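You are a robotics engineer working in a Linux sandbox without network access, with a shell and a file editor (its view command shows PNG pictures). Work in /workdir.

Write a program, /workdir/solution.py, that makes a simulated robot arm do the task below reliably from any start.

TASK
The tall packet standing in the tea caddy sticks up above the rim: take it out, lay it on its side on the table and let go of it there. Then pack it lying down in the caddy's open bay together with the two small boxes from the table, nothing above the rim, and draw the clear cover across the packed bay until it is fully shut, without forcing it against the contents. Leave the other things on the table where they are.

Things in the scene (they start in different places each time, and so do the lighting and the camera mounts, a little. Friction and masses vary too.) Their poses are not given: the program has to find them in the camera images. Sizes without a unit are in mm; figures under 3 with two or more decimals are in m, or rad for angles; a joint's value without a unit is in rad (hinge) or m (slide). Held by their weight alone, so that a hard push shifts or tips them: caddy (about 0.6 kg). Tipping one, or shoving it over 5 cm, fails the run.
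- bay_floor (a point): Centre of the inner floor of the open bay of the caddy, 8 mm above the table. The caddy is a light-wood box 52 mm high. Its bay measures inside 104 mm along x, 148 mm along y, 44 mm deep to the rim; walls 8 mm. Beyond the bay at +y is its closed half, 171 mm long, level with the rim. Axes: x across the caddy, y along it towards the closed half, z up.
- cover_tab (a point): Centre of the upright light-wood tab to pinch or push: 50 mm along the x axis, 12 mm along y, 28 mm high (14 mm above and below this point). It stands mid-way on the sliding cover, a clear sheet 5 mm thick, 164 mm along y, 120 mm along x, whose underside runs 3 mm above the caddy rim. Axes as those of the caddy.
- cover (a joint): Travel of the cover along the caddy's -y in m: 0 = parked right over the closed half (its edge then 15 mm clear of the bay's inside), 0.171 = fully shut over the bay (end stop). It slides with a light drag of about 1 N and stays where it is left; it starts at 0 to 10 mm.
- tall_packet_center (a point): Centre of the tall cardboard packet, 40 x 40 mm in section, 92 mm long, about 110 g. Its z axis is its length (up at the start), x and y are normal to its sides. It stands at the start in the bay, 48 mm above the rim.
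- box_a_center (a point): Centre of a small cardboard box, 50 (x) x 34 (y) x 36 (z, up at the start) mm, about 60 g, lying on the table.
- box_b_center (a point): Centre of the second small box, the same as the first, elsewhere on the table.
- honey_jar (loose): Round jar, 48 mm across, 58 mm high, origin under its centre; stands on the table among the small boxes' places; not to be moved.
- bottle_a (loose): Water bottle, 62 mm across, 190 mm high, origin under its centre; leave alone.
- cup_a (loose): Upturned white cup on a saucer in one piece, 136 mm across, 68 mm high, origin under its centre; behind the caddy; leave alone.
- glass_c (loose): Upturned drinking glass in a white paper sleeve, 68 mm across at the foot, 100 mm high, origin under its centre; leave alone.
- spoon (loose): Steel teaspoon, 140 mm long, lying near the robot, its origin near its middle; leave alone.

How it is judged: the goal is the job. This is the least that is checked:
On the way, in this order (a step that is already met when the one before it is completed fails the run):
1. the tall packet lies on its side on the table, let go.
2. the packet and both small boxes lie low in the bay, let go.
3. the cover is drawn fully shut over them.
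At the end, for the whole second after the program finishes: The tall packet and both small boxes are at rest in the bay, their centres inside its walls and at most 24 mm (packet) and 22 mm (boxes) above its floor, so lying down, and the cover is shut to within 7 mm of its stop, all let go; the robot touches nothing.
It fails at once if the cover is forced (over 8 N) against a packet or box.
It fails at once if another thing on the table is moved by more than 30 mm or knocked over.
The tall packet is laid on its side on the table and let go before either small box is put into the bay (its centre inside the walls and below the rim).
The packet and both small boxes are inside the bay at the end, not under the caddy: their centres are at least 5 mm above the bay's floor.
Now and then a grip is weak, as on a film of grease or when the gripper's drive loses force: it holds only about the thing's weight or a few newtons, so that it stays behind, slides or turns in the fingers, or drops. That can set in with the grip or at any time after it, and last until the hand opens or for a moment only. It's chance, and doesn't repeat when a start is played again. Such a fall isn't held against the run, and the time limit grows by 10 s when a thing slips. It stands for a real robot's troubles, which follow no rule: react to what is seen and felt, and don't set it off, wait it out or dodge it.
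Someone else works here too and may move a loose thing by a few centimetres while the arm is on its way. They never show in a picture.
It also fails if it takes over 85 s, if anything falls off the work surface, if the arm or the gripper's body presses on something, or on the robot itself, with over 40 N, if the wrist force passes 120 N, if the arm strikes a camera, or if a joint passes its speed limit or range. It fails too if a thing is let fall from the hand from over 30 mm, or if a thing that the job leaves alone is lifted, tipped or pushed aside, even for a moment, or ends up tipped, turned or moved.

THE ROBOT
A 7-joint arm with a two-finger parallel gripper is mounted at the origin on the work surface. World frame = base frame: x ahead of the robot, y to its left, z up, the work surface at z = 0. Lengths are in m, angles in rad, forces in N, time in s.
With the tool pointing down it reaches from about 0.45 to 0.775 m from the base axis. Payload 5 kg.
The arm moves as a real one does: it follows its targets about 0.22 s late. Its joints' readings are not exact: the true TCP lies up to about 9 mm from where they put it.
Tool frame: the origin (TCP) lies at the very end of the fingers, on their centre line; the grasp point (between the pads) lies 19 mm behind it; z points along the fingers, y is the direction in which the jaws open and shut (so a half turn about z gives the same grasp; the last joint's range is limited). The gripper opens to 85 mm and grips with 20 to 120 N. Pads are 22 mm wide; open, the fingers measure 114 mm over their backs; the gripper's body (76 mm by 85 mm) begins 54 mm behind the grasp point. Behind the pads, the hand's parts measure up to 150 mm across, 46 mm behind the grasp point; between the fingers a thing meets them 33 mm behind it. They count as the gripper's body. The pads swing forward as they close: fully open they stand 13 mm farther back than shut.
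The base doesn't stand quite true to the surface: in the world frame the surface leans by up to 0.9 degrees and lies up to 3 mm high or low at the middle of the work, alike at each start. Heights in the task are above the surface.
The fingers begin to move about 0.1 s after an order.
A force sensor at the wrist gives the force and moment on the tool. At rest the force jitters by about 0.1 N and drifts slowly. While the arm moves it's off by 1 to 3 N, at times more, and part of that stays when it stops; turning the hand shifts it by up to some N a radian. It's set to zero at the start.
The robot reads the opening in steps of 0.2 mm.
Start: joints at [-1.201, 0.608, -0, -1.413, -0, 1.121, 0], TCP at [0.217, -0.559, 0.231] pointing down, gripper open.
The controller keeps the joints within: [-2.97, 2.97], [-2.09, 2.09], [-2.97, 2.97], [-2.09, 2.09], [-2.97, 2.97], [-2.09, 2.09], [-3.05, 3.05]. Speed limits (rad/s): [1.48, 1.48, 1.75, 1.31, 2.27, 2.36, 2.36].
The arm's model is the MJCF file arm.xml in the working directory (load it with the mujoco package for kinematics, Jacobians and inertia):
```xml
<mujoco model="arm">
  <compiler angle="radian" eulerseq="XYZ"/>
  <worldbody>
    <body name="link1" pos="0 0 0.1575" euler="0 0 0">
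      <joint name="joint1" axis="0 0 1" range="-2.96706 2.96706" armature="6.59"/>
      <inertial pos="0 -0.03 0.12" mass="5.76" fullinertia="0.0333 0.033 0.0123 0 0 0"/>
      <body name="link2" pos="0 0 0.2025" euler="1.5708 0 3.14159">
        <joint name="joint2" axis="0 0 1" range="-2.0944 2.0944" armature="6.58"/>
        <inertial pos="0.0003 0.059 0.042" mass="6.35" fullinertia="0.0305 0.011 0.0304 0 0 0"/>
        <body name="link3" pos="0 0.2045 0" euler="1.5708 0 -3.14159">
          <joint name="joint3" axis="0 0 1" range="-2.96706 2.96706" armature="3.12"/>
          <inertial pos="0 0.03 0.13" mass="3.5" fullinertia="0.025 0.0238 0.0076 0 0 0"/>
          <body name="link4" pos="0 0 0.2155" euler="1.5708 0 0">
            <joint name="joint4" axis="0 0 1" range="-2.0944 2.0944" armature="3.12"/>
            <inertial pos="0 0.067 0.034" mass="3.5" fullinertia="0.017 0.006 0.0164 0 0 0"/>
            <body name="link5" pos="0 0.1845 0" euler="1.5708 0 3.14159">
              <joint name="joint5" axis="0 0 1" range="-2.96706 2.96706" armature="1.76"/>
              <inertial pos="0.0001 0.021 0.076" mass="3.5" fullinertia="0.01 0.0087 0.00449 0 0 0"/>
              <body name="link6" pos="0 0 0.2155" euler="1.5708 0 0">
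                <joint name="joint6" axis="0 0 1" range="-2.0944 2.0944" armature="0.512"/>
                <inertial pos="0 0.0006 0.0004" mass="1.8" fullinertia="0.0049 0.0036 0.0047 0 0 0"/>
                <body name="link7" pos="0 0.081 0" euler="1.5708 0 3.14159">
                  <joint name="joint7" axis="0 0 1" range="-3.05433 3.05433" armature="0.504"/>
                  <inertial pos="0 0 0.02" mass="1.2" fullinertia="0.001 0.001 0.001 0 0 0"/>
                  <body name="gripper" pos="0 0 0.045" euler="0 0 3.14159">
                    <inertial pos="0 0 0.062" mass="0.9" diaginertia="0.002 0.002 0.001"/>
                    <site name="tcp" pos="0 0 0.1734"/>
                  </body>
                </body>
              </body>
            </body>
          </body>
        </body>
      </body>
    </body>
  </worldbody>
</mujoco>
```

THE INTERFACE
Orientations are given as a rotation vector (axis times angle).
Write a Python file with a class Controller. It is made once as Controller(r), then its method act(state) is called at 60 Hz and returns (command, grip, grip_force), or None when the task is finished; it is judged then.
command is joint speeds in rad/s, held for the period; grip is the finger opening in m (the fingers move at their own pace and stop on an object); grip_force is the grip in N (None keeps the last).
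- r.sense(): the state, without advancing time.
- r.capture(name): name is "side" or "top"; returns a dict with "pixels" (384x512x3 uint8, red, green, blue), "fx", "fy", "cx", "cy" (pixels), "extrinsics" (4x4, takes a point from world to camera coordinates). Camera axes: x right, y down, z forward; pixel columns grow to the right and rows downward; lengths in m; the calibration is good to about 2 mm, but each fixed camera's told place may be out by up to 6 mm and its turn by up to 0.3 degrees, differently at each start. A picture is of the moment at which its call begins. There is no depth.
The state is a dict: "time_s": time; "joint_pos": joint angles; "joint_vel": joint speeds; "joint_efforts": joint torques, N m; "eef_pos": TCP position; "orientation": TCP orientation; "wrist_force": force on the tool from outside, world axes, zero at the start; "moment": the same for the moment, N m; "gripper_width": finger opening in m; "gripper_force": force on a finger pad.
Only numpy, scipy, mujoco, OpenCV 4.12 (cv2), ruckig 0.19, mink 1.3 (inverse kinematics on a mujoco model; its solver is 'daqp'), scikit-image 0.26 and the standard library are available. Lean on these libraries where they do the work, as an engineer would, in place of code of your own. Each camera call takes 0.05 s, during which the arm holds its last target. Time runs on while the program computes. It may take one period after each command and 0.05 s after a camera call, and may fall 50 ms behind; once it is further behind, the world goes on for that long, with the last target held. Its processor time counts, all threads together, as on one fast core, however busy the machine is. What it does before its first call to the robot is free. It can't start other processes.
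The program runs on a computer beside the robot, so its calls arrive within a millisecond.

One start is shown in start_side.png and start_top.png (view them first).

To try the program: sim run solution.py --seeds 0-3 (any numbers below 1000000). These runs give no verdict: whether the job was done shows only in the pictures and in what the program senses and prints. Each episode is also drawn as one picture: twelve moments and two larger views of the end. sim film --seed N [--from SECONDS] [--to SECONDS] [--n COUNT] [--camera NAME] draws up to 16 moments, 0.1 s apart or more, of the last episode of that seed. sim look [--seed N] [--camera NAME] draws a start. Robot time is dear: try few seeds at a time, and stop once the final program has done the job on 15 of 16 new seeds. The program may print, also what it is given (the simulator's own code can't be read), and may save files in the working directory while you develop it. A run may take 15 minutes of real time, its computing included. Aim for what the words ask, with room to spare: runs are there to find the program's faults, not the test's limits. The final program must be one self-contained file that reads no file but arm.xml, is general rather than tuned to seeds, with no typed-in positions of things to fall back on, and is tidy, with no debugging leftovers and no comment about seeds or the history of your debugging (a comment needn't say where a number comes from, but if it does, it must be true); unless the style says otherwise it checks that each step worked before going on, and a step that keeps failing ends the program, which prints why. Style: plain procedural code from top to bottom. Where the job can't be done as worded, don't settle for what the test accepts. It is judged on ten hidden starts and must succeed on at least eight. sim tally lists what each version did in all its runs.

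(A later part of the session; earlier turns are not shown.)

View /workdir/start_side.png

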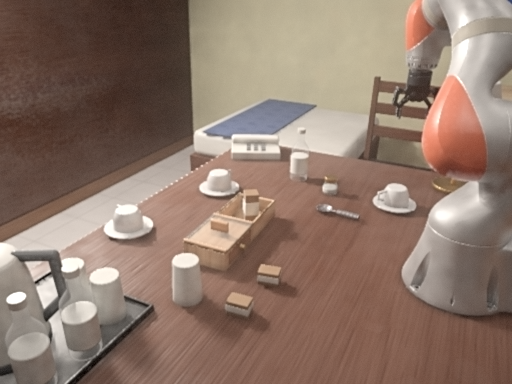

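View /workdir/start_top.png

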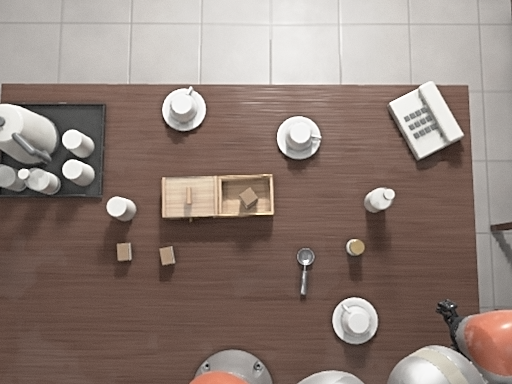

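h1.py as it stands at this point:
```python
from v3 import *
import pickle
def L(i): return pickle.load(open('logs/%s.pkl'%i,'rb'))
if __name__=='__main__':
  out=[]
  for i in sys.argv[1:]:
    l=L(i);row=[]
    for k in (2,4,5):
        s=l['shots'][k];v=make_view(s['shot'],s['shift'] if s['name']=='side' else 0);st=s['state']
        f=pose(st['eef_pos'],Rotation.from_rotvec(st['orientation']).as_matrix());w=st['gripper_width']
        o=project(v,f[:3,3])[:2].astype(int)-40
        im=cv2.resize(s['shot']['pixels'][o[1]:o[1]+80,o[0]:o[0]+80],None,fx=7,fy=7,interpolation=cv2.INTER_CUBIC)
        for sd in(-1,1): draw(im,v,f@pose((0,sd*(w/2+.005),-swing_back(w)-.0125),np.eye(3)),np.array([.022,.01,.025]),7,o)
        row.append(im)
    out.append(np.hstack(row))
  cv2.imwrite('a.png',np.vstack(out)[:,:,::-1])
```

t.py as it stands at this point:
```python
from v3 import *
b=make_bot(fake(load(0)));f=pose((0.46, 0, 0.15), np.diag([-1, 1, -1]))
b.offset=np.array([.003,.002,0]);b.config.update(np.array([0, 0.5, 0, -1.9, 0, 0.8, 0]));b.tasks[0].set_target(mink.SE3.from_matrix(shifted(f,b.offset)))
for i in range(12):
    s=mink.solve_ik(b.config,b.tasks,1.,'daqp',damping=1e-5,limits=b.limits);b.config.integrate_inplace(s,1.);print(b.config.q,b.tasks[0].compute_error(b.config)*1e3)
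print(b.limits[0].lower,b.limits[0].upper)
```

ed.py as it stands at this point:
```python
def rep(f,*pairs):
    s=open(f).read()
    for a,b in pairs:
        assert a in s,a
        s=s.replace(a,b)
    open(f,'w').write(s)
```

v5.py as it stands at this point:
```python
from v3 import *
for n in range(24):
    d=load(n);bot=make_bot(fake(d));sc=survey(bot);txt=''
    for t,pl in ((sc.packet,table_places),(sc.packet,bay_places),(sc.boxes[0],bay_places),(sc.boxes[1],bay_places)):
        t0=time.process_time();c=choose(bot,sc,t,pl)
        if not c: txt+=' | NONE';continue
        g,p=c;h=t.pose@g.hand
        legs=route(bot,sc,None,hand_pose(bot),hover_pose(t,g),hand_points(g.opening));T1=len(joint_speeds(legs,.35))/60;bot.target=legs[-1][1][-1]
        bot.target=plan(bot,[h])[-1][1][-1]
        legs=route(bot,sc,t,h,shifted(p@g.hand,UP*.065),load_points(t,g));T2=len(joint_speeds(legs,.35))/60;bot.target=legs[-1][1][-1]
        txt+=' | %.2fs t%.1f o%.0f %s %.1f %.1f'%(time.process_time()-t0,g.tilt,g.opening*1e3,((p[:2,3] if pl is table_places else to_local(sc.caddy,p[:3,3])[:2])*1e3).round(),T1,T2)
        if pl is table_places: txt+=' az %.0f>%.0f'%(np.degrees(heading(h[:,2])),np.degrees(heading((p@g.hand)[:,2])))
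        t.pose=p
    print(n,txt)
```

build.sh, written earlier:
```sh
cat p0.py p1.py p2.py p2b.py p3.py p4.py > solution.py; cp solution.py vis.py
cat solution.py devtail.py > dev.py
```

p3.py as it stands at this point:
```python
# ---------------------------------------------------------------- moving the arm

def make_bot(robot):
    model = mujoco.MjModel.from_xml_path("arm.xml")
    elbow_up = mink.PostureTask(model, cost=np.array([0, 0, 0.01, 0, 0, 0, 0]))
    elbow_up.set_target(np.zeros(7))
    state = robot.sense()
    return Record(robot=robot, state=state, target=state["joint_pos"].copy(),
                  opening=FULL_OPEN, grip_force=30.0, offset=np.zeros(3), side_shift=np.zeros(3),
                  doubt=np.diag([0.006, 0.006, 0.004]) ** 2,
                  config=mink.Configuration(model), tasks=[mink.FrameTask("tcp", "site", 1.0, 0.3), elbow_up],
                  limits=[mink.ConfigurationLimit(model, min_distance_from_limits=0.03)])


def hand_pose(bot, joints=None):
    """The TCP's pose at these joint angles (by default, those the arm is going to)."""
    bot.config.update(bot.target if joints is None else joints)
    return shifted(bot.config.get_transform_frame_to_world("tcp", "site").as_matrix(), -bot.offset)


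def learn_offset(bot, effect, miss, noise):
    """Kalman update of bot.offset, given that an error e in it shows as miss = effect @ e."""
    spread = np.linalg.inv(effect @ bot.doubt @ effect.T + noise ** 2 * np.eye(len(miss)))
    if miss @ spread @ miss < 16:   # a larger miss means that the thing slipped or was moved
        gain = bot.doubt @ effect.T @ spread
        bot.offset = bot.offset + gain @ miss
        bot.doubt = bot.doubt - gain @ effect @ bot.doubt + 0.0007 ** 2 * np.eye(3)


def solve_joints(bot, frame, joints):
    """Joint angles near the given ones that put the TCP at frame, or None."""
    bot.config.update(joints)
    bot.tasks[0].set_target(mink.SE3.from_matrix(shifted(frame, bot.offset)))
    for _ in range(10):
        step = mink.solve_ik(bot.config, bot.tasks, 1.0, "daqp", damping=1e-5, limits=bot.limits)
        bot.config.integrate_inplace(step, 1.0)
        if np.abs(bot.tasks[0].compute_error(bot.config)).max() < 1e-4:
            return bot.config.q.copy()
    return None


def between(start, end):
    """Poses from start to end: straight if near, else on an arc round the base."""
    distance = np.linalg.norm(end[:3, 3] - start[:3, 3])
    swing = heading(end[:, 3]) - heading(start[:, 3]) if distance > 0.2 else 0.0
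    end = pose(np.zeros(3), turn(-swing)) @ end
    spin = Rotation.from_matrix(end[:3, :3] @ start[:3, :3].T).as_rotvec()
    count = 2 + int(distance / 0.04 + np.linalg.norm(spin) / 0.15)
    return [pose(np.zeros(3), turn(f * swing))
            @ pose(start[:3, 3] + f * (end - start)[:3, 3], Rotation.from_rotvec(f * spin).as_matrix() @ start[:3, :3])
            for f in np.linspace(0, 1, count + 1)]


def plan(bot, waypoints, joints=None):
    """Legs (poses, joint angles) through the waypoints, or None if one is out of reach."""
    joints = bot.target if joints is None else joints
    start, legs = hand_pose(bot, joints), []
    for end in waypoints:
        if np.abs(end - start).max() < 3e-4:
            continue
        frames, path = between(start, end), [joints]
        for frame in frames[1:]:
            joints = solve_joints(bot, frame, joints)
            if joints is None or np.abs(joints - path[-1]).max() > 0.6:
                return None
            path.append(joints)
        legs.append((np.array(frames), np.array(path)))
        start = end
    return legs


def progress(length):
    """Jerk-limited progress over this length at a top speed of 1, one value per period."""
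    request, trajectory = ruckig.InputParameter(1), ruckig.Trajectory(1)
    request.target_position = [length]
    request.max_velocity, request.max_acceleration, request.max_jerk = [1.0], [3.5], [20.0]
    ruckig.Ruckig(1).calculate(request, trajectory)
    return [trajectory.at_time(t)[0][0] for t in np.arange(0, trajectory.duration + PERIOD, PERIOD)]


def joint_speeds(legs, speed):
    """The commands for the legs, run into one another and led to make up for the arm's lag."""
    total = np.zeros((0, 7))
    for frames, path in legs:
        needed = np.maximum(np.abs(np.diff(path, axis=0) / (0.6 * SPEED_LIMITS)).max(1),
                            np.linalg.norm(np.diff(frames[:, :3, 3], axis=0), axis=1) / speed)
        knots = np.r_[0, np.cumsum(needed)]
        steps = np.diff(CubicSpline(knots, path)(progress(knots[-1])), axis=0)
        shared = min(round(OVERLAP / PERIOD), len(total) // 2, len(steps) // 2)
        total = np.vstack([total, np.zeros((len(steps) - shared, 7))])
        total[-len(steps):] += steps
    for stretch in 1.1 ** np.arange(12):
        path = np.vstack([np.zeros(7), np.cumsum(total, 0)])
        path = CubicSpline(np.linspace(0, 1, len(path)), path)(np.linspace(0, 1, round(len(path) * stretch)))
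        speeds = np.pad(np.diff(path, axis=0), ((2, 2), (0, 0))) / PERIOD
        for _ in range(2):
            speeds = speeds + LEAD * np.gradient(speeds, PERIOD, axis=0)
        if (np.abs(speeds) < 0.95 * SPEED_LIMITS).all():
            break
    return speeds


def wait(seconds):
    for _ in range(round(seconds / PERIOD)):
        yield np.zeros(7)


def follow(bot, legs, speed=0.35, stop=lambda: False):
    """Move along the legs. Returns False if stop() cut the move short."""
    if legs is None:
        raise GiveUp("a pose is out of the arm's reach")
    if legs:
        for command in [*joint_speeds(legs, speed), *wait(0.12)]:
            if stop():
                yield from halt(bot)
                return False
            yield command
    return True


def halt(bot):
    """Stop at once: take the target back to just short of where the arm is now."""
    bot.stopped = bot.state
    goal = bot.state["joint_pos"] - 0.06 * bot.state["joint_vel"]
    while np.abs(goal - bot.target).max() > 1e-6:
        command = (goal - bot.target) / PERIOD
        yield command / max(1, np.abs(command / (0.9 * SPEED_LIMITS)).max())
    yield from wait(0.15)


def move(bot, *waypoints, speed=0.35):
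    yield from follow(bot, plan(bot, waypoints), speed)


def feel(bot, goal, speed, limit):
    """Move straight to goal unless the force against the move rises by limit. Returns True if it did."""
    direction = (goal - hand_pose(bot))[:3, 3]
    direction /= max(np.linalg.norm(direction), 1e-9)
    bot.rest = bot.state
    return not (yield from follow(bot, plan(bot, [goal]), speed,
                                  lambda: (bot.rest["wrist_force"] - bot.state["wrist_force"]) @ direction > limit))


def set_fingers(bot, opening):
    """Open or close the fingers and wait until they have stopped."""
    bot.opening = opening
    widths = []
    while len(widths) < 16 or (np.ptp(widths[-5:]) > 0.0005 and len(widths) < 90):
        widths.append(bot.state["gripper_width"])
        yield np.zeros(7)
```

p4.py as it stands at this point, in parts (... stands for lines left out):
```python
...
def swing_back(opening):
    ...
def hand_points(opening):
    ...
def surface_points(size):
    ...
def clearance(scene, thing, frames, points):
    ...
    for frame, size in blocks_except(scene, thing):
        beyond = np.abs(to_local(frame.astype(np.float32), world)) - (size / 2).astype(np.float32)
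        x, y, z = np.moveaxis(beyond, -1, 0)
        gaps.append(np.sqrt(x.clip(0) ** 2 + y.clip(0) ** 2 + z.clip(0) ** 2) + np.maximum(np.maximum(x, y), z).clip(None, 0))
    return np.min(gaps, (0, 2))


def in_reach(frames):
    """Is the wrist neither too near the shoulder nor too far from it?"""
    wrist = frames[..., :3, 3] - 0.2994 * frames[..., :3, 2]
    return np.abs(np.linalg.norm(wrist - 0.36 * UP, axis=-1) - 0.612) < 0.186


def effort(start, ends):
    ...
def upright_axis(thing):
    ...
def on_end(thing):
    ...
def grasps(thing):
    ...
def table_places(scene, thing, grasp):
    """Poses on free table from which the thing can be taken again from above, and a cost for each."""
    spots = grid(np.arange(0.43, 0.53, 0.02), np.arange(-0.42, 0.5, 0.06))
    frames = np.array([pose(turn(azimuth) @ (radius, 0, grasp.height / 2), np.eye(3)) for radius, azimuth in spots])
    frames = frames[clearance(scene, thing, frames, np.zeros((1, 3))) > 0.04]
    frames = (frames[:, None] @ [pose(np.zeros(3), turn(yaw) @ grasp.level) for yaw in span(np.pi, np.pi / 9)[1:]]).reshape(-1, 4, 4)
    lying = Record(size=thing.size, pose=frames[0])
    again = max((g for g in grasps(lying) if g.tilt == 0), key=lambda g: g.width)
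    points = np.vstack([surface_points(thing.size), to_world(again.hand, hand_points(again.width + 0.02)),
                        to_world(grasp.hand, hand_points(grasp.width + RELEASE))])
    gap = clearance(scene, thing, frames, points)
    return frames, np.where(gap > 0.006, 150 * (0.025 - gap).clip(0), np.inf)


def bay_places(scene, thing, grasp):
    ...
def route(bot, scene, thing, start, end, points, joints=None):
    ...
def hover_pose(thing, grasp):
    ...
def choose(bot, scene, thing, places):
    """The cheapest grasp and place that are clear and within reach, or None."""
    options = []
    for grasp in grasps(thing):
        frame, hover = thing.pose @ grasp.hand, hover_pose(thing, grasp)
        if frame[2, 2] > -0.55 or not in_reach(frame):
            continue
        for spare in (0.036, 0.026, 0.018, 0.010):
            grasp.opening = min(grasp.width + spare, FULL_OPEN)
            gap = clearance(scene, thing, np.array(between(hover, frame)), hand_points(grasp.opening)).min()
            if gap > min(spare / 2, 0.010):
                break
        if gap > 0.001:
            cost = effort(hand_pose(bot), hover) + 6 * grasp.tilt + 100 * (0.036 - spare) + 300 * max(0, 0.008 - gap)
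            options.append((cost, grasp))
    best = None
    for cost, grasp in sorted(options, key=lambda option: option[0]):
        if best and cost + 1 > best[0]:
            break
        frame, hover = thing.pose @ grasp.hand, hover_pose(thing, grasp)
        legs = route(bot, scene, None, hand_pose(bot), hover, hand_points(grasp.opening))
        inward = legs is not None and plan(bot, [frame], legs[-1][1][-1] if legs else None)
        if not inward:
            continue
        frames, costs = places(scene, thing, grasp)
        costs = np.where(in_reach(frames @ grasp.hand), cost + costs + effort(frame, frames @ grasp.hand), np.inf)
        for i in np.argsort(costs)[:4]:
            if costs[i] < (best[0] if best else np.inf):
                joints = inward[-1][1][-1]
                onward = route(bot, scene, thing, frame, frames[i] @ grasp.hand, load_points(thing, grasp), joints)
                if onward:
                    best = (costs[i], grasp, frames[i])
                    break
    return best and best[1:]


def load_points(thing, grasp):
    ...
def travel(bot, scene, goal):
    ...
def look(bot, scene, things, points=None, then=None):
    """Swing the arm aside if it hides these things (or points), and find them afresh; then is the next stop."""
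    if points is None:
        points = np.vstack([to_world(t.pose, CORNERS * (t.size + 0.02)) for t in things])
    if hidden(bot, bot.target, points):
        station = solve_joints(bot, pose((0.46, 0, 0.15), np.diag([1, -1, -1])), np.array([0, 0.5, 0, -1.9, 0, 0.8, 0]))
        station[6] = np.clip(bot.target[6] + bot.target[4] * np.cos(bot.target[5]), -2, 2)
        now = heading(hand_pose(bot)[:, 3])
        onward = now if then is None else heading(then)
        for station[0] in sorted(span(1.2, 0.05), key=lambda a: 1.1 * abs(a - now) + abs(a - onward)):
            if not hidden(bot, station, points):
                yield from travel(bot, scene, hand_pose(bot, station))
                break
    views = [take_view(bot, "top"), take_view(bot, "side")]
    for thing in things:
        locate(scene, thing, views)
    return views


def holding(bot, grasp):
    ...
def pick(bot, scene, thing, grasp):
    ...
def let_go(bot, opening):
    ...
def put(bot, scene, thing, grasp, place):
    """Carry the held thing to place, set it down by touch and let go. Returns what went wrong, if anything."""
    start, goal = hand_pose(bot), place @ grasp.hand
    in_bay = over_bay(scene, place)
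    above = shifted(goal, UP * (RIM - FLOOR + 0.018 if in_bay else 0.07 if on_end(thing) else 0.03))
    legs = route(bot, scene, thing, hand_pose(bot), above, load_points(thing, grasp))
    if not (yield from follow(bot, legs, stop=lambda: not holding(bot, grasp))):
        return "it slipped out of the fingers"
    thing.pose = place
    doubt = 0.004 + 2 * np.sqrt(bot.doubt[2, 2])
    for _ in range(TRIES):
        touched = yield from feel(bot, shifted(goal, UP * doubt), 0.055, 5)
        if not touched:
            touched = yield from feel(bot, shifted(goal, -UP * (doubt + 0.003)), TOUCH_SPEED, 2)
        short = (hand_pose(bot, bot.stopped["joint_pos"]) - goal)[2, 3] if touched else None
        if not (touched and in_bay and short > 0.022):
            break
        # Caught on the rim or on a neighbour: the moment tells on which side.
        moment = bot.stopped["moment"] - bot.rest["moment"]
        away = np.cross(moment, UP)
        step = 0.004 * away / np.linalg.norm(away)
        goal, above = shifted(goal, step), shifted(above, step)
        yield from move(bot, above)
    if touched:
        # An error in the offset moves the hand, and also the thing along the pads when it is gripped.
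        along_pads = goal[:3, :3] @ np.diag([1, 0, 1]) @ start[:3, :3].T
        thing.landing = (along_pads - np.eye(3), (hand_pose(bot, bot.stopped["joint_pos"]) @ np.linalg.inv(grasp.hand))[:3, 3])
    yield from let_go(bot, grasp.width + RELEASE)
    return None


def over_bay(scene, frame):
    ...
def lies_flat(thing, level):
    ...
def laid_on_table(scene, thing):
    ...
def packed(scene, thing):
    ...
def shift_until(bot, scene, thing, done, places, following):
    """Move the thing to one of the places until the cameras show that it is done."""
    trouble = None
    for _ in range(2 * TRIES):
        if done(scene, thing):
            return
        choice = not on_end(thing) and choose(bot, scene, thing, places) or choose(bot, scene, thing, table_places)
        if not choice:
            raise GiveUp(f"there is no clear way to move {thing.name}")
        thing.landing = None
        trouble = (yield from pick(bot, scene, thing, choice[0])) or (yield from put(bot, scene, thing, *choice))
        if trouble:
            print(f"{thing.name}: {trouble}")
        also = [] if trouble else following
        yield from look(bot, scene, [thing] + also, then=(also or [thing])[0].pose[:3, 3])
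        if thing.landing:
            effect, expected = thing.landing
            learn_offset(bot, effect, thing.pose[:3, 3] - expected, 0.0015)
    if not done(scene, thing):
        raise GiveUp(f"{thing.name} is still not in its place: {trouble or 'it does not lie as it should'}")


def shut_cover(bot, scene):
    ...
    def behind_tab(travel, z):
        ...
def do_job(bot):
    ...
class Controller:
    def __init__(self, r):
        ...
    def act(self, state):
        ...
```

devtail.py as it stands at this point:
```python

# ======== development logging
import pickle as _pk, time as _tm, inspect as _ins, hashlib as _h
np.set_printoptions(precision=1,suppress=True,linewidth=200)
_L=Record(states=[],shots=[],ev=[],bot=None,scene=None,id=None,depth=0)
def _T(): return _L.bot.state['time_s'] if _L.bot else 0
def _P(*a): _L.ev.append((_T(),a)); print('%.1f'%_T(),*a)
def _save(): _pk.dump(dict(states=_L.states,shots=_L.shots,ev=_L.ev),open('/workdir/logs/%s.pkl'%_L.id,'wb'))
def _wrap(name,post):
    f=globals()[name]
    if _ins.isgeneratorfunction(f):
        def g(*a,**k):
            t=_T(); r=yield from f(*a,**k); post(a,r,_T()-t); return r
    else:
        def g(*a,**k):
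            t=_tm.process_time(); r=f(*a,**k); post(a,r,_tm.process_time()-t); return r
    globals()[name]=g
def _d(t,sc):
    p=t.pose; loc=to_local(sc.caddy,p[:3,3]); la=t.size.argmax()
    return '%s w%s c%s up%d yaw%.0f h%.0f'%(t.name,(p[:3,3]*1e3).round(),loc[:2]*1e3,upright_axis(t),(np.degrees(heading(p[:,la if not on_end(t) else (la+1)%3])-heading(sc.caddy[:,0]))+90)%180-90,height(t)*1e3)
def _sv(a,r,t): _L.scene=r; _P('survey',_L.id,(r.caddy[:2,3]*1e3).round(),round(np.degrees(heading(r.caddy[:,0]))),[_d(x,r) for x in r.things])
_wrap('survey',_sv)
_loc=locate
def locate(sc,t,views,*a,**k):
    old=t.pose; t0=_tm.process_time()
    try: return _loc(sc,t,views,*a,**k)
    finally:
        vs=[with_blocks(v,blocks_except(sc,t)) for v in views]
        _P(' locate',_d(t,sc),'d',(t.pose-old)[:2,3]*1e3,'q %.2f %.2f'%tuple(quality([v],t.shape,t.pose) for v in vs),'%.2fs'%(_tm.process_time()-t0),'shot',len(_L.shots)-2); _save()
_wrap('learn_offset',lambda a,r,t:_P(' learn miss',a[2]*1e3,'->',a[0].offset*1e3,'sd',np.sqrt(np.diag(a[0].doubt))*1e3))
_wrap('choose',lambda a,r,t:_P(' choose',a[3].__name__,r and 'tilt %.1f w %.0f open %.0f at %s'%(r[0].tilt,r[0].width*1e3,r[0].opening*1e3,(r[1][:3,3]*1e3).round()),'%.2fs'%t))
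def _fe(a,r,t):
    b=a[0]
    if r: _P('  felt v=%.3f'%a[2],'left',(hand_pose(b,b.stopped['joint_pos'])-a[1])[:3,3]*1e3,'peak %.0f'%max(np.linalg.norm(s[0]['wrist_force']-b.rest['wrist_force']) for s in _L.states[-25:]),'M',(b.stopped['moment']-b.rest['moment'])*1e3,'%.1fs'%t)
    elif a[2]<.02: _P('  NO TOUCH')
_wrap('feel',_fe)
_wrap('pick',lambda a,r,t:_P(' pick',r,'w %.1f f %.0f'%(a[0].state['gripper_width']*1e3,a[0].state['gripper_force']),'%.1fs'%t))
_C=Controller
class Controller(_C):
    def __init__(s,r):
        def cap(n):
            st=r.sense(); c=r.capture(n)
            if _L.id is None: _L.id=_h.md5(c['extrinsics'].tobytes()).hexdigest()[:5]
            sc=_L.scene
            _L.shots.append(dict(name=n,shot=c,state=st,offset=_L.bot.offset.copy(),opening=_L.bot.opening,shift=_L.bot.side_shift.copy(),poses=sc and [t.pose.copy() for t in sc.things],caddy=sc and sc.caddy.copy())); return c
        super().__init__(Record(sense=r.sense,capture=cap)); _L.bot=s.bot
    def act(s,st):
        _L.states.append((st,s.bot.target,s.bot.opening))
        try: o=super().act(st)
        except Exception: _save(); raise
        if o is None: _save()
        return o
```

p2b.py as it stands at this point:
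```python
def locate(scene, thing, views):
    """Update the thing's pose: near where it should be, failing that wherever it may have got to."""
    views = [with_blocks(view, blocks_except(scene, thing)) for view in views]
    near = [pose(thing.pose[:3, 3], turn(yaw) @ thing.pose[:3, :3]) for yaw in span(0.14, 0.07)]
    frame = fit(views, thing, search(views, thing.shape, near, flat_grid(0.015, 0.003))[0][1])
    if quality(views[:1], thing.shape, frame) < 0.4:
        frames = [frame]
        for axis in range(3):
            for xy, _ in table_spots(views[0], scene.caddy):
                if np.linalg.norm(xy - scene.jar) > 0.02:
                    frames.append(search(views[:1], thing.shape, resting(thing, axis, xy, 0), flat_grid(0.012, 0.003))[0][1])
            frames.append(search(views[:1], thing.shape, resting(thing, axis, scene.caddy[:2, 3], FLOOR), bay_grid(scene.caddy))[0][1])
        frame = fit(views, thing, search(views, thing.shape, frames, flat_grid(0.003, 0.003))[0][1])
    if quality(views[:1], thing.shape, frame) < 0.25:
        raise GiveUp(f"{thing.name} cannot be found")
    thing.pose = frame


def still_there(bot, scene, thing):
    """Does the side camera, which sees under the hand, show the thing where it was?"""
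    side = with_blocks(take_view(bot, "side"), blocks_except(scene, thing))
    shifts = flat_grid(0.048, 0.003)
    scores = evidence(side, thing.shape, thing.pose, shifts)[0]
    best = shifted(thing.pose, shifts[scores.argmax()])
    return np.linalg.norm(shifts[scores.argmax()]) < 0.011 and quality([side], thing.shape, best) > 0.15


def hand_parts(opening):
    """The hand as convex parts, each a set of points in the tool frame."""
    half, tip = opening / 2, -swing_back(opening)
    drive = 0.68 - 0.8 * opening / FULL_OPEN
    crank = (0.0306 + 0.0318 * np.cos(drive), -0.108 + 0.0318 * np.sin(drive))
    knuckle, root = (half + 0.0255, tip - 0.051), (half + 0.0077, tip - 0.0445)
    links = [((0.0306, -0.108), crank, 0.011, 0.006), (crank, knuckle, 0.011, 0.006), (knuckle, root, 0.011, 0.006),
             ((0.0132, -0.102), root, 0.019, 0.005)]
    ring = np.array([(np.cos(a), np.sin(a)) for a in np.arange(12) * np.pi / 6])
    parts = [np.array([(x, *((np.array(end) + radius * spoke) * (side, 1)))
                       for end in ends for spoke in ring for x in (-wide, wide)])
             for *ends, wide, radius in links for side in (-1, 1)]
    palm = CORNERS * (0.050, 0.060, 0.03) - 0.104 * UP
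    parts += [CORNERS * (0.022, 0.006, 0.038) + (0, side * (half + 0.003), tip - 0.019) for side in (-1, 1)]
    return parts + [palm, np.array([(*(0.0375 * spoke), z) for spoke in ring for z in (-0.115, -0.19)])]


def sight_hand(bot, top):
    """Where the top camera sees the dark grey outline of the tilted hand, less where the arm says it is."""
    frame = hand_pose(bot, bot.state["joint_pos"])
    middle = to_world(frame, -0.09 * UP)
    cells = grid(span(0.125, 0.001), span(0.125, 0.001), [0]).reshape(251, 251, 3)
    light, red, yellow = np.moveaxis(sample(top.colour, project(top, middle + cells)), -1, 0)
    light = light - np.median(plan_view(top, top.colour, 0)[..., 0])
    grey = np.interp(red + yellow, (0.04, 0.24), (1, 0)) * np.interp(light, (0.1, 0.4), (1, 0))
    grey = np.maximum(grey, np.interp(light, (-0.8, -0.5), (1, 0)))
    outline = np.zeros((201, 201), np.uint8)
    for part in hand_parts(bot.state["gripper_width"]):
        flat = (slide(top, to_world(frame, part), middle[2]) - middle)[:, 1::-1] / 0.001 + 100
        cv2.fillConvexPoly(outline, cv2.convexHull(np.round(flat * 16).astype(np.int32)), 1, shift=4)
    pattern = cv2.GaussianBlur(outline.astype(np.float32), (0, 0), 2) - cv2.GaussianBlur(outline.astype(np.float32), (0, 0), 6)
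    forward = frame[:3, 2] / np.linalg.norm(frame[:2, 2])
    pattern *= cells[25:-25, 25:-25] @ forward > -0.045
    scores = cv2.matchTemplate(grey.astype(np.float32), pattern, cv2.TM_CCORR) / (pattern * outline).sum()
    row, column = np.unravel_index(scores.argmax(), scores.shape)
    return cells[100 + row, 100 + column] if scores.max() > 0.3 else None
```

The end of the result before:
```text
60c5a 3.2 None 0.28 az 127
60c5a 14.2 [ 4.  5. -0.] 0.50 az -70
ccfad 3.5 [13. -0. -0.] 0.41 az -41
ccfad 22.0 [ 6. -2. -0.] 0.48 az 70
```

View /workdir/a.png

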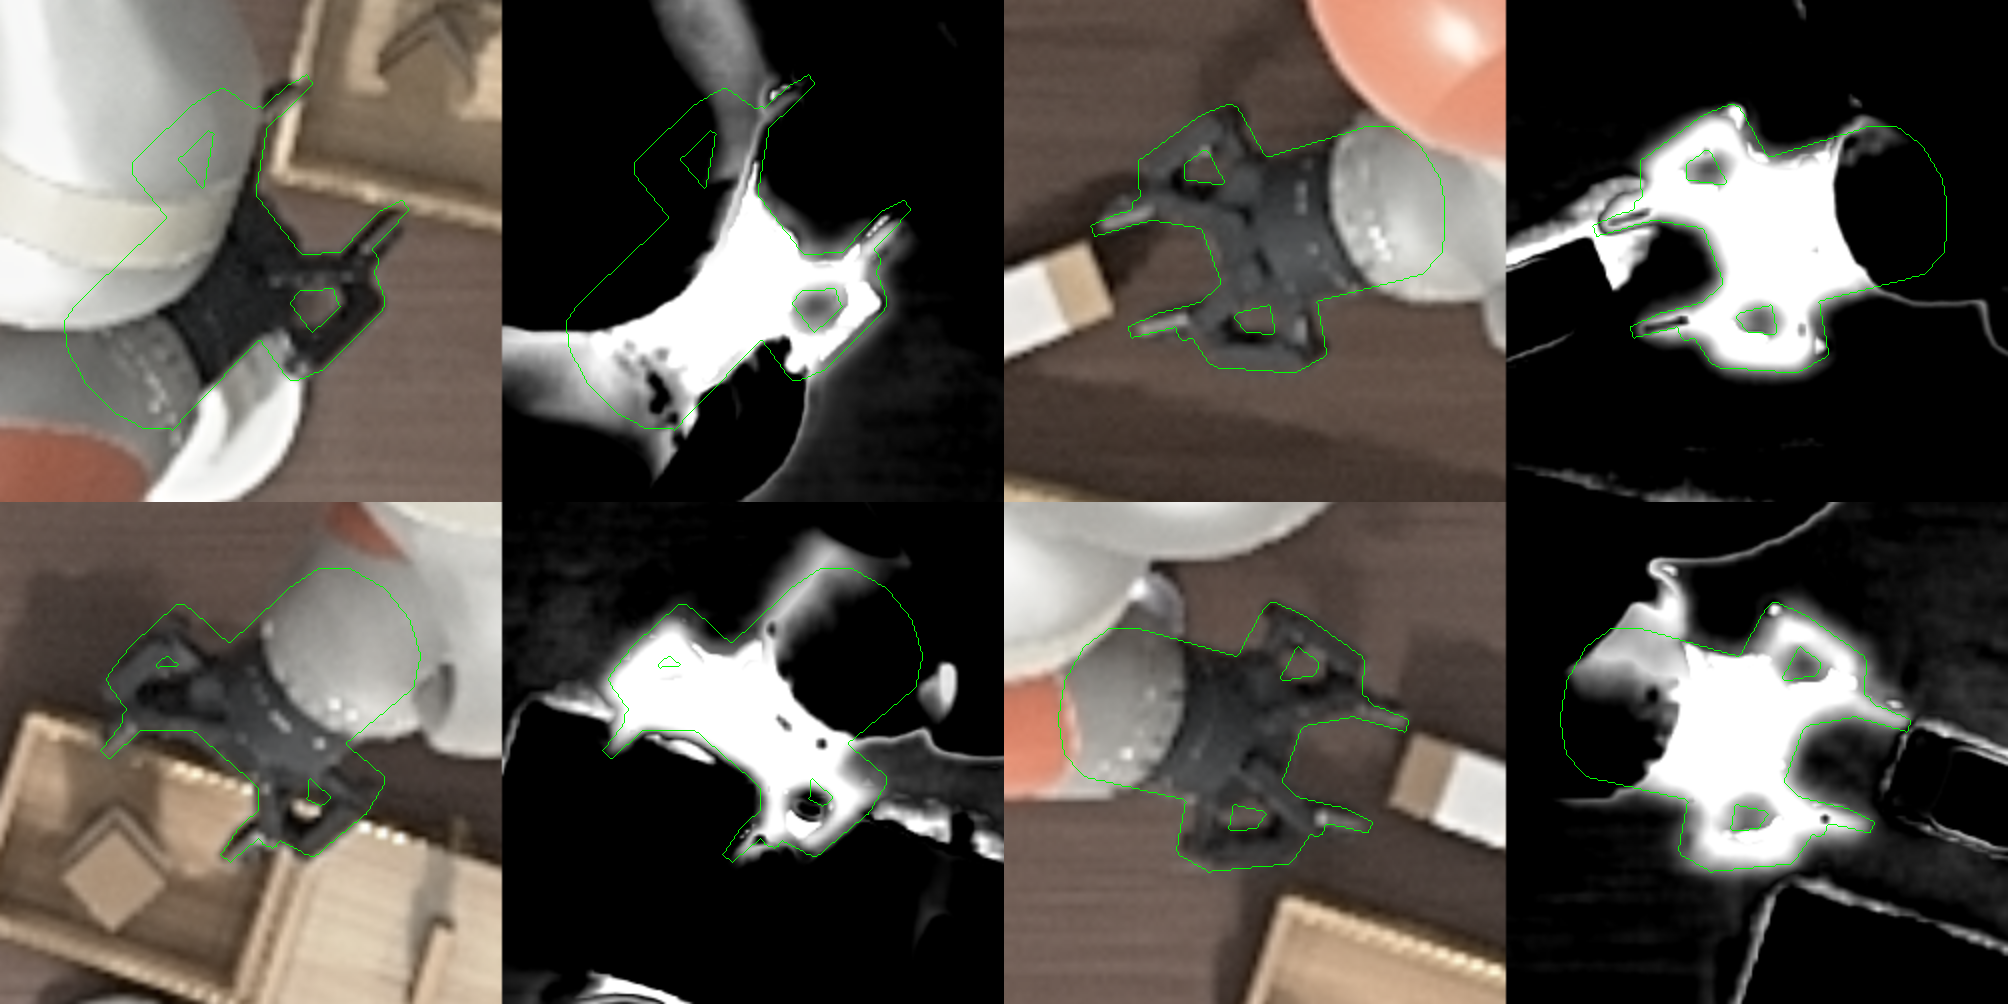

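```bash
cd /workdir; cat > rp.py <<'E'
from h1 import *
import vis
def replay(i,k):
    """bot, scene, views as at the pair of shots k (top), k+1 (side)"""
    l=L(i);S=l['shots'];cur={'top':S[0],'side':S[1]};st=[S[0]['state']]
    bot=make_bot(Record(sense=lambda:st[0],capture=lambda n:cur[n]['shot']));sc=survey(bot)
    s=S[k];cur.update(top=s,side=S[min(k+1,len(S)-1)]);st[0]=s['state'];bot.state=s['state'];bot.target=s['state']['joint_pos'];bot.offset=s['offset'];bot.opening=s['opening']
    if s['poses']:
        for t,p in zip(sc.things,s['poses']): t.pose=p
        sc.caddy=s['caddy']
    return bot,sc,[take_view(bot,'top'),take_view(bot,'side')]
E
cat > t.py <<'E'
from rp import *
bot,sc,vs=replay('60c5a',4);t=sc.packet;locate(sc,t,vs);print(bot.target)
for g in grasps(t):
    f=t.pose@g.hand;h=hover_pose(t,g)
    print(g.tilt,in_reach(f),clearance(sc,t,np.array(between(h,f)),hand_points(g.opening)).min(),route(bot,sc,None,hand_pose(bot),h,hand_points(g.opening)) is None)
print([sample(c,((f[None,None,:2,3][...,::-1]-MAP_XY[0,0,::-1])/CELL)) for c in sc.clutter])
E
python t.py
```

```text
[ 0.497  0.806  0.001 -2.029 -1.149  0.873  2.741]
0 True 0.035825465 True
0.35 False 0.04454151 True
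0.35 True 0.022181895 True
0 True 0.035825465 True
0.35 True 0.022181895 True
0.35 False 0.04454151 True
[array([[0.138]], dtype=float32), array([[0.283]], dtype=float32), array([[0.342]], dtype=float32)]
```

```bash
cd /workdir; cat >> t.py <<'E'
g=next(grasps(t));h=hover_pose(t,g);s=hand_pose(bot);pts=hand_points(g.opening)
tops=[shifted(f,UP*max(0,.07-to_world(f,pts)[:,2].min())) for f in(s,h)];print(tops[0][:3,3],s[:3,3],h[:3,3])
for hh in (h,h@pose(np.zeros(3),turn(np.pi))):
  q=bot.target
  for f in between(s,tops[0])+between(tops[0],hh):
    q2=solve_joints(bot,f,q);print(q2 is None,bot.config.q)
    if q2 is None: break
    q=q2
E
python t.py | tail -25
```

```text
0 True 0.035825465 True
0.35 False 0.04454151 True
0.35 True 0.022181895 True
0 True 0.035825465 True
0.35 True 0.022181895 True
0.35 False 0.04454151 True
[array([[0.138]], dtype=float32), array([[0.283]], dtype=float32), array([[0.342]], dtype=float32)]
[0.445 0.004 0.071] [0.445 0.004 0.058] [ 0.459 -0.055  0.089]
False [ 0.498  0.806  0.    -2.029 -1.149  0.873  2.741]
False [ 0.497  0.789  0.001 -2.032 -1.14   0.878  2.726]
False [ 0.497  0.773  0.001 -2.036 -1.13   0.884  2.711]
False [ 0.498  0.773  0.    -2.036 -1.13   0.884  2.711]
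False [ 0.485  0.782 -0.    -1.997 -1.061  0.911  2.757]
False [ 0.469  0.789 -0.    -1.96  -0.996  0.938  2.806]
False [ 0.45   0.796 -0.    -1.924 -0.934  0.963  2.856]
False [ 0.43   0.801 -0.    -1.89  -0.876  0.985  2.908]
False [ 0.407  0.804 -0.    -1.858 -0.82   1.005  2.963]
False [ 0.382  0.806 -0.    -1.829 -0.767  1.023  3.019]
True [ 0.431  0.809 -0.098 -1.802 -0.646  1.001  3.024]
False [ 0.498  0.806  0.    -2.029 -1.149  0.873  2.741]
False [ 0.497  0.789  0.001 -2.032 -1.14   0.878  2.726]
False [ 0.497  0.773  0.001 -2.036 -1.13   0.884  2.711]
False [ 0.498  0.773  0.    -2.036 -1.13   0.884  2.711]
False [ 0.428  0.713  0.001 -2.059 -1.097  0.791  2.608]
True [ 0.355  0.664 -0.    -2.064 -1.025  0.708  2.464]
```

```bash
cd /workdir; python - <<'E'
from ed import rep
rep('p3.py',("""    spin = Rotation.from_matrix(end[:3, :3] @ start[:3, :3].T).as_rotvec()
    count = 2 + int(distance / 0.04 + np.linalg.norm(spin) / 0.15)
    return [pose(np.zeros(3), turn(f * swing))
            @ pose(start[:3, 3] + f * (end - start)[:3, 3], Rotation.from_rotvec(f * spin).as_matrix() @ start[:3, :3])
            for f in np.linspace(0, 1, count + 1)]
""","""    lean = Rotation.align_vectors(end[:3, 2], start[:3, 2])[0]
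    twist = heading((lean.as_matrix() @ start[:3, :3]).T @ end[:3, 0])
    count = 2 + int(distance / 0.04 + lean.magnitude() / 0.12 + abs(twist) / 0.3)
    return [pose(np.zeros(3), turn(f * swing))
            @ pose(start[:3, 3] + f * (end - start)[:3, 3], (lean ** f).as_matrix() @ start[:3, :3] @ turn(f * twist))
            for f in np.linspace(0, 1, count + 1)]
"""),("(0.6 * SPEED_LIMITS)","(0.7 * SPEED_LIMITS)"),
("joints is None or np.abs(joints - path[-1]).max() > 0.6","joints is None or np.abs(joints - path[-1]).max() > 0.6 or abs(joints[6]) > 2.95"))
rep('p4.py',("""def in_reach(frames):""","def in_reach(bot, frames):"),
("""    wrist = frames[..., :3, 3] - 0.2994 * frames[..., :3, 2]
    return np.abs(np.linalg.norm(wrist - 0.36 * UP, axis=-1) - 0.612) < 0.186
""","""    wrist = frames[..., :3, 3] + bot.offset - 0.2994 * frames[..., :3, 2] - 0.36 * UP
    return (np.linalg.norm(wrist[..., :2], axis=-1) > 0.422) & (np.linalg.norm(wrist, axis=-1) < 0.79)
"""),("in_reach(frame)","in_reach(bot, frame)"),("in_reach(frames @","in_reach(bot, frames @"),
("np.arange(0.43, 0.53, 0.02)","np.arange(0.44, 0.54, 0.02)"),
("    for thing in things:\n        locate","    track_caddy(scene, views[0])\n    for thing in things:\n        locate"),
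("""        also = [] if trouble else following
        yield from look(bot, scene, [thing] + also, then=(also or [thing])[0].pose[:3, 3])
""","""        also = [] if trouble else following
        mates = [t for t in scene.things if t is not thing and over_bay(scene, t.pose) and over_bay(scene, thing.pose)]
        yield from look(bot, scene, [thing] + mates + also, then=(also or [thing])[0].pose[:3, 3])
"""),
("""        return "it slipped out of the fingers"
""","""        thing.pose = hand_pose(bot, bot.stopped["joint_pos"]) @ np.linalg.inv(grasp.hand)
        thing.pose = pose((*thing.pose[:2, 3], before[2, 3]), before[:3, :3])
        return "it slipped out of the fingers"
"""),("    in_bay = over_bay(scene, place)\n","    in_bay, before = over_bay(scene, place), thing.pose\n"))
rep('p2b.py',("def locate(",'''def track_caddy(scene, top):
    """Follow the caddy, and what is in it, if it has been shifted."""
    _, caddy = refine([top], RIM_SHAPE, search([top], RIM_SHAPE, [scene.caddy], flat_grid(0.045, 0.003))[0][1])
    before, after = (quality([top], RIM_SHAPE, frame) for frame in (scene.caddy, caddy))
    if after > max(0.4, before + 0.04):
        for thing in scene.things:
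            if over_bay(scene, thing.pose):
                thing.pose = caddy @ np.linalg.inv(scene.caddy) @ thing.pose
        scene.caddy = caddy


def locate('''),("scores.max() > 0.3","scores.max() > 0.22"))
rep('devtail.py',("_wrap('pick'","""_tc=track_caddy
def track_caddy(sc,top):
    o=sc.caddy;_tc(sc,top)
    if sc.caddy is not o: _P(' CADDY MOVED',(sc.caddy-o)[:2,3]*1e3)
_wrap('pick'"""),("[_d(x,r) for x in r.things]","*[_d(x,r) for x in r.things]"))
E
sh build.sh; python v5.py | grep -c NONE; sim run dev.py --seeds 5-12 > out.txt; grep -v "choose\|learn\|pick None\|felt v=0.010\|drawn" out.txt | cut -c1-170
```

```text
0
seed 5: ran (59.38 s, 1.81 s of it while the program computed)
  peaks (forces smoothed over 0.04 s; joint_speed as a share of its limit): {'wrist_N': 20.33, 'joint_speed': 0.71}
  printed:
    0.0 survey 60c5a [617. -44.] -13 the packet w[600. -50.  54.] c[-15.3  -9.7] up2 yaw50 h92 one box w[413. 216.  18.] c[-255.9  208.9] up2 yaw75 h36 the other box w[ 4
    13.3  locate the packet w[475. -29.  20.] c[-141.6  -16.8] up1 yaw-56 h40 d [-4.3 -0.6] q 0.81 0.67 0.04s shot 4
    25.2  locate the packet w[619. -43.  28.] c[2.2 1.8] up1 yaw-4 h40 d [2.5 1.3] q 0.71 0.54 0.04s shot 7
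    25.2  locate one box w[413. 216.  18.] c[-255.9  208.9] up2 yaw75 h36 d [0. 0.] q 0.79 0.50 0.03s shot 7
    37.1  locate one box w[606. -88.  26.] c[ -0.7 -44.9] up2 yaw1 h36 d [0.  3.2] q 0.82 0.62 0.03s shot 10
    37.1  locate the packet w[619. -43.  28.] c[1.6 1.5] up1 yaw-4 h40 d [-0.6 -0.2] q 0.77 0.51 0.04s shot 10
    37.1  locate the other box w[ 401. -307.   18.] c[-152.1 -303.5] up2 yaw-30 h36 d [0. 0.] q 0.78 0.44 0.03s shot 10
    48.3  locate the other box w[625.  -5.  26.] c[-0.4 39.8] up2 yaw4 h36 d [-2.2 -7.9] q 0.73 0.52 0.03s shot 13
    48.3  locate the packet w[619. -44.  28.] c[1.7 1.2] up1 yaw-3 h40 d [ 0.  -0.3] q 0.77 0.54 0.04s shot 13
    48.3  locate one box w[606. -88.  26.] c[ -0.9 -44.5] up2 yaw-4 h36 d [-0.1  0.4] q 0.82 0.71 0.03s shot 13
    cover gap -0.0020000000000000026 0.38994175948275756
    Done: the caddy is packed and its cover is shut.
seed 6: ran (59.52 s, 1.68 s of it while the program computed)
  peaks (forces smoothed over 0.04 s; joint_speed as a share of its limit): {'wrist_N': 20.38, 'joint_speed': 0.7}
  printed:
    0.0 survey aeaf6 [ 601. -100.] -10 the packet w[619. -99.  54.] c[17.3  3.6] up2 yaw82 h92 one box w[382. 324.  18.] c[-288.3  380.5] up2 yaw63 h36 the other box w[39
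    12.5  locate the packet w[449. -84.  20.] c[-152.7  -10.4] up0 yaw-81 h40 d [-3.6 -1.5] q 0.73 0.52 0.06s shot 4
    23.8  locate the packet w[598. -98.  28.] c[-3.9  1.3] up0 yaw1 h40 d [-3.6  1.9] q 0.67 0.57 0.04s shot 7
    23.8  locate one box w[382. 325.  18.] c[-288.7  380.9] up2 yaw64 h36 d [-0.3  0.5] q 0.68 0.57 0.03s shot 7
    36.9  locate one box w[606. -60.  26.] c[-2.2 39.9] up2 yaw-13 h36 d [-3.5 -7.6] q 0.58 0.46 0.03s shot 10
    36.9  locate the packet w[598. -98.  28.] c[-3.7  1.2] up0 yaw1 h40 d [ 0.2 -0.1] q 0.71 0.62 0.04s shot 10
    36.9  locate the other box w[399. 213.  18.] c[-252.7  273.9] up2 yaw72 h36 d [-0.3 -0.3] q 0.74 0.56 0.02s shot 10
    45.1   felt v=0.055 left [-0.1  0.   1.8] peak 25 M [-318.7  196.5  -26.6] 1.5s
    47.4  locate the other box w[ 593. -143.   26.] c[ -0.2 -44.3] up2 yaw1 h36 d [0.4 3.7] q 0.71 0.53 0.03s shot 13
    47.4  locate the packet w[598. -98.  28.] c[-3.9  1. ] up0 yaw1 h40 d [-0.3 -0.1] q 0.73 0.56 0.04s shot 13
    47.4  locate one box w[608. -55.  26.] c[-0.7 45.4] up2 yaw-16 h36 d [2.4 5.2] q 0.59 0.62 0.03s shot 13
    55.9   NO TOUCH
    58.1  CADDY MOVED [-0.9 -4.1]
    cover gap -0.006999746570968471 0.3183671322357007
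    Done: the caddy is packed and its cover is shut.
seed 7: ran (67.56 s, 2.02 s of it while the program computed)
  peaks (forces smoothed over 0.04 s; joint_speed as a share of its limit): {'wrist_N': 21.52, 'joint_speed': 0.7}
  printed:
    0.0 survey 08dbe [608. -35.] -14 the packet w[605. -11.  54.] c[-8.  22.6] up2 yaw23 h92 one box w[429. 356.  18.] c[-267.9  336.7] up2 yaw22 h36 the other box w[ 449
    13.3  locate the packet w[473.  27.  20.] c[-145.4   28.1] up1 yaw-54 h40 d [-5.9 -1.3] q 0.82 0.59 0.04s shot 4
    24.5  locate the packet w[609. -33.  28.] c[1.1 2.2] up1 yaw-3 h40 d [1.6 1.9] q 0.75 0.62 0.04s shot 7
    24.5  locate one box w[428. 356.  18.] c[-268.   336.2] up2 yaw22 h36 d [-0.2 -0.5] q 0.70 0.56 0.03s shot 7
    38.4  locate one box w[620.  15.  26.] c[-0.5 51.3] up2 yaw2 h36 d [0.3 3.3] q 0.75 0.50 0.03s shot 10
    38.4  locate the packet w[610. -31.  28.] c[1.4 3.8] up1 yaw-1 h40 d [0.7 1.4] q 0.79 0.57 0.04s shot 10
    38.4  locate the other box w[ 449. -342.   18.] c[ -80.  -336.1] up2 yaw-24 h36 d [ 0.4 -0.4] q 0.76 0.50 0.03s shot 10
    the other box: it slipped out of the fingers
    44.9  locate the other box w[ 449. -337.   18.] c[ -81.4 -331.3] up2 yaw-23 h36 d [-0.2  4.9] q 0.75 0.50 0.04s shot 13
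    55.9  locate the other box w[595. -89.  26.] c[  1.1 -55.5] up2 yaw1 h36 d [-0.7 -7.6] q 0.72 0.47 0.03s shot 16
    55.9  locate the packet w[610. -32.  28.] c[1.5 3.6] up1 yaw-1 h40 d [ 0.  -0.2] q 0.79 0.56 0.04s shot 16
    55.9  locate one box w[620.  15.  26.] c[-0.5 51.4] up2 yaw1 h36 d [-0.   0.1] q 0.75 0.50 0.02s shot 16
    cover gap -0.002999999999999996 0.415521869601411
    Done: the caddy is packed and its cover is shut.
seed 8: ran (61.58 s, 1.77 s of it while the program computed)
  peaks (forces smoothed over 0.04 s; joint_speed as a share of its limit): {'wrist_N': 21.46, 'joint_speed': 0.7}; upsets: ['box_a was moved 16 mm at 37.6 s']
  printed:
    0.0 survey d43e5 [591. -25.] 1 the packet w[604. -34.  54.] c[12.9 -9.2] up2 yaw78 h92 one box w[395. 348.  18.] c[-190.8  375.2] up2 yaw-14 h36 the other box w[ 408.
    13.0  locate the packet w[435. -26.  20.] c[-155.8    0.7] up0 yaw88 h40 d [-4.2  0. ] q 0.80 0.25 0.05s shot 4
    24.3  locate the packet w[592. -25.  28.] c[0.8 0.2] up0 yaw1 h40 d [0.8 0.2] q 0.73 0.49 0.04s shot 7
    24.3  locate one box w[395. 348.  18.] c[-190.6  375.4] up2 yaw-15 h36 d [0.2 0.2] q 0.76 0.46 0.03s shot 7
    36.6  locate one box w[590.  24.  26.] c[-0.6 49.2] up2 yaw-2 h36 d [-0.6  1.2] q 0.71 0.45 0.02s shot 10
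    36.6  locate the packet w[591. -24.  28.] c[0.5 1.6] up0 yaw-1 h40 d [-0.3  1.4] q 0.72 0.53 0.04s shot 10
    36.6  locate the other box w[ 408. -341.   18.] c[-187.  -313.4] up2 yaw-42 h36 d [0.  0.4] q 0.74 0.37 0.03s shot 10
    38.3  pick it has been moved w 84.9 f 0 1.7s
    the other box: it has been moved
    39.4  locate the other box w[ 416. -328.   18.] c[-178.3 -300.9] up2 yaw-43 h36 d [ 8.6 12.6] q 0.75 0.37 0.03s shot 13
    47.1   felt v=0.055 left [-0.   0.1  0.3] peak 7 M [166.4 292.  -11.1] 1.7s
    49.5  locate the other box w[591. -76.  26.] c[ -0.3 -50.8] up2 yaw-1 h36 d [-0.3 -2.8] q 0.70 0.35 0.03s shot 16
    49.5  locate the packet w[592. -24.  28.] c[0.8 0.8] up0 yaw-1 h40 d [ 0.3 -0.8] q 0.72 0.51 0.05s shot 16
    49.5  locate one box w[590.  24.  26.] c[-0.6 49.5] up2 yaw-2 h36 d [0.  0.3] q 0.71 0.45 0.04s shot 16
    58.0   NO TOUCH
    60.1  CADDY MOVED [ 0.6 -6.3]
    cover gap -0.0029999919213434902 0.2982566114119949
    Done: the caddy is packed and its cover is shut.
seed 9: ran (64.29 s, 1.84 s of it while the program computed)
  peaks (forces smoothed over 0.04 s; joint_speed as a share of its limit): {'wrist_N': 16.52, 'joint_speed': 0.7}; upsets: ['box_a was moved 22 mm at 26.7 s']
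  printed:
    0.0 survey 504db [ 629. -105.] 1 the packet w[638. -80.  54.] c[ 8.9 24.8] up2 yaw40 h92 one box w[404. 358.  18.] c[-220.6  464.8] up2 yaw-80 h36 the other box w[409
    14.1  locate the packet w[466. -30.  20.] c[-162.4   76.1] up1 yaw-71 h40 d [ 6.9 -2.8] q 0.79 0.55 0.04s shot 4
    25.5  locate the packet w[ 630. -102.   28.] c[0.7 3. ] up1 yaw-2 h40 d [0.7 3. ] q 0.73 0.53 0.04s shot 7
    25.5  locate one box w[404. 358.  18.] c[-220.6  464.7] up2 yaw-76 h36 d [ 0.  -0.1] q 0.73 0.48 0.02s shot 7
    27.5  pick it has been moved w 84.9 f 0 2.0s
    one box: it has been moved
    28.5  locate one box w[384. 347.  18.] c[-240.   454.2] up2 yaw-77 h36 d [-19.3 -10.7] q 0.73 0.49 0.02s shot 10
    41.0  locate one box w[627. -55.  26.] c[-2.1 49.6] up2 yaw-5 h36 d [-2.1  1.6] q 0.80 0.24 0.02s shot 13
    41.0  locate the packet w[ 630. -102.   28.] c[0.7 2.8] up1 yaw0 h40 d [ 0.  -0.2] q 0.74 0.55 0.04s shot 13
    41.0  locate the other box w[409. 209.  18.] c[-216.8  316. ] up2 yaw52 h36 d [ 0.  -0.2] q 0.76 0.45 0.03s shot 13
    52.9  locate the other box w[ 630. -148.   26.] c[  0.7 -43.2] up2 yaw-2 h36 d [0.6 4.8] q 0.77 0.62 0.03s shot 16
    52.9  locate the packet w[ 630. -101.   28.] c[0.7 3.4] up1 yaw-2 h40 d [0.  0.6] q 0.80 0.56 0.04s shot 16
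    52.9  locate one box w[627. -55.  26.] c[-1.9 49.5] up2 yaw-5 h36 d [ 0.2 -0.1] q 0.80 0.39 0.02s shot 16
    cover gap 0.001999999999999993 0.37823033546098345
    Done: the caddy is packed and its cover is shut.
seed 10: ran (61.63 s, 1.81 s of it while the program computed)
  peaks (forces smoothed over 0.04 s; joint_speed as a share of its limit): {'wrist_N': 17.72, 'joint_speed': 0.7}
  printed:
    0.0 survey 8f427 [ 627. -115.] -17 the packet w[ 621. -141.   54.] c[  1.8 -26.3] up2 yaw30 h92 one box w[390. 359.  18.] c[-362.4  386.9] up2 yaw-87 h36 the other bo
    13.7  locate the packet w[486. -89.  20.] c[-142.3  -15.5] up1 yaw-55 h40 d [-6.1  0.2] q 0.77 0.56 0.04s shot 4
    25.0  locate the packet w[ 629. -113.   28.] c[1.4 2.2] up1 yaw0 h40 d [2.  1.7] q 0.72 0.54 0.04s shot 7
    25.0  locate one box w[389. 359.  18.] c[-362.8  387.1] up2 yaw-88 h36 d [-0.4  0.3] q 0.67 0.43 0.02s shot 7
    38.0  locate one box w[638. -70.  26.] c[-1.7 46. ] up2 yaw-4 h36 d [-2.2 -1.4] q 0.72 0.53 0.03s shot 10
    38.0  locate the packet w[ 629. -114.   28.] c[1.5 1.8] up1 yaw1 h40 d [-0.1 -0.4] q 0.75 0.52 0.04s shot 10
    38.0  locate the other box w[ 425. -308.   18.] c[-137.9 -242.6] up2 yaw-10 h36 d [ 0.2 -0.1] q 0.69 0.46 0.03s shot 10
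    49.4  locate the other box w[ 610. -168.   26.] c[ -0.5 -55.1] up2 yaw-0 h36 d [-2.5 -6.7] q 0.66 0.46 0.04s shot 13
    49.4  locate the packet w[ 629. -113.   28.] c[1.4 2.1] up1 yaw-0 h40 d [0.  0.3] q 0.76 0.57 0.06s shot 13
    49.4  locate one box w[638. -71.  26.] c[-1.5 45.9] up2 yaw-4 h36 d [ 0.2 -0.2] q 0.73 0.49 0.05s shot 13
    58.0   NO TOUCH
    60.2  CADDY MOVED [-0.6 -4.4]
    cover gap -0.001999978456944968 0.308388093925147
    Done: the caddy is packed and its cover is shut.
seed 11: ran (61.71 s, 1.77 s of it while the program computed)
  peaks (forces smoothed over 0.04 s; joint_speed as a share of its limit): {'wrist_N': 21.87, 'joint_speed': 0.7}
  printed:
    0.0 survey f7636 [570. -81.] -19 the packet w[567. -53.  54.] c[-12.  26.] up2 yaw61 h92 one box w[406. 345.  18.] c[-295.5  348.4] up2 yaw19 h36 the other box w[413.
    12.9  locate the packet w[435. -28.  20.] c[-145.     5.6] up1 yaw-72 h40 d [-4.2 -1.7] q 0.80 0.36 0.03s shot 4
    24.2  locate the packet w[571. -80.  28.] c[0.3 1.5] up1 yaw-1 h40 d [0.8 1.3] q 0.72 0.55 0.04s shot 7
    24.2  locate one box w[405. 345.  18.] c[-295.7  348.2] up2 yaw20 h36 d [-0.3 -0.1] q 0.68 0.39 0.03s shot 7
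    38.1  locate one box w[585. -33.  26.] c[-1.8 50.5] up2 yaw1 h36 d [-0.9  3. ] q 0.78 0.00 0.03s shot 10
    38.1  locate the packet w[571. -80.  28.] c[0.1 1.1] up1 yaw-1 h40 d [-0.3 -0.3] q 0.75 0.18 0.04s shot 10
    38.1  locate the other box w[413. 167.  18.] c[-230.3  182.3] up2 yaw74 h36 d [-0.4 -0.4] q 0.78 0.39 0.03s shot 10
    49.5  locate the other box w[ 553. -125.   26.] c[ -1.5 -46.6] up2 yaw-5 h36 d [-1.   1.8] q 0.78 0.56 0.02s shot 13
    49.5  locate the packet w[571. -80.  28.] c[0.2 1.1] up1 yaw-0 h40 d [0.1 0. ] q 0.76 0.49 0.04s shot 13
    49.5  locate one box w[585. -33.  26.] c[-1.9 50.8] up2 yaw1 h36 d [0.  0.3] q 0.78 0.61 0.03s shot 13
    58.1   NO TOUCH
    60.1  CADDY MOVED [-1.3 -5.4]
    cover gap -0.0039999234025779335 0.35656922696750687
    Done: the caddy is packed and its cover is shut.
seed 12: ran (59.33 s, 1.71 s of it while the program computed)
  peaks (forces smoothed over 0.04 s; joint_speed as a share of its limit): {'wrist_N': 23.28, 'joint_speed': 0.71}
  printed:
    0.0 survey 9840f [586. -25.] -15 the packet w[576. -41.  54.] c[ -4.4 -18.5] up2 yaw62 h92 one box w[ 454. -313.   18.] c[ -50.  -313.3] up2 yaw21 h36 the other box w
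    13.4  locate the packet w[455.  27.  20.] c[-139.9   14.7] up1 yaw-55 h40 d [-4.6 -0.6] q 0.79 0.62 0.05s shot 4
    25.3  locate the packet w[586. -24.  28.] c[0.6 0.8] up1 yaw-3 h40 d [0.8 0.6] q 0.72 0.57 0.06s shot 7
    25.3  locate one box w[ 454. -313.   18.] c[ -49.4 -313.1] up2 yaw21 h36 d [0.6 0. ] q 0.71 0.53 0.04s shot 7
    36.8  locate one box w[568. -76.  26.] c[ -2.7 -54. ] up2 yaw1 h36 d [-4.2 -5.1] q 0.75 0.00 0.03s shot 10
    36.8  locate the packet w[586. -24.  28.] c[0.5 1.2] up1 yaw-2 h40 d [0.  0.4] q 0.77 0.58 0.04s shot 10
    36.8  locate the other box w[405. 169.  18.] c[-225.4  138.6] up2 yaw5 h36 d [ 0.  -0.3] q 0.71 0.57 0.03s shot 10
    47.6  locate the other box w[595.  15.  26.] c[-1.4 40.9] up2 yaw2 h36 d [-3.3 -6.5] q 0.59 0.58 0.03s shot 13
    47.6  locate the packet w[586. -24.  28.] c[0.4 1.1] up1 yaw-2 h40 d [-0.1 -0.1] q 0.79 0.60 0.04s shot 13
    47.6  locate one box w[569. -76.  26.] c[ -2.6 -54. ] up2 yaw1 h36 d [0.1 0. ] q 0.76 0.67 0.03s shot 13
    55.7   NO TOUCH
    57.9  CADDY MOVED [-1.4 -4.4]
    cover gap -0.00499981897926318 0.43902711406524486
    Done: the caddy is packed and its cover is shut.
8 run
```

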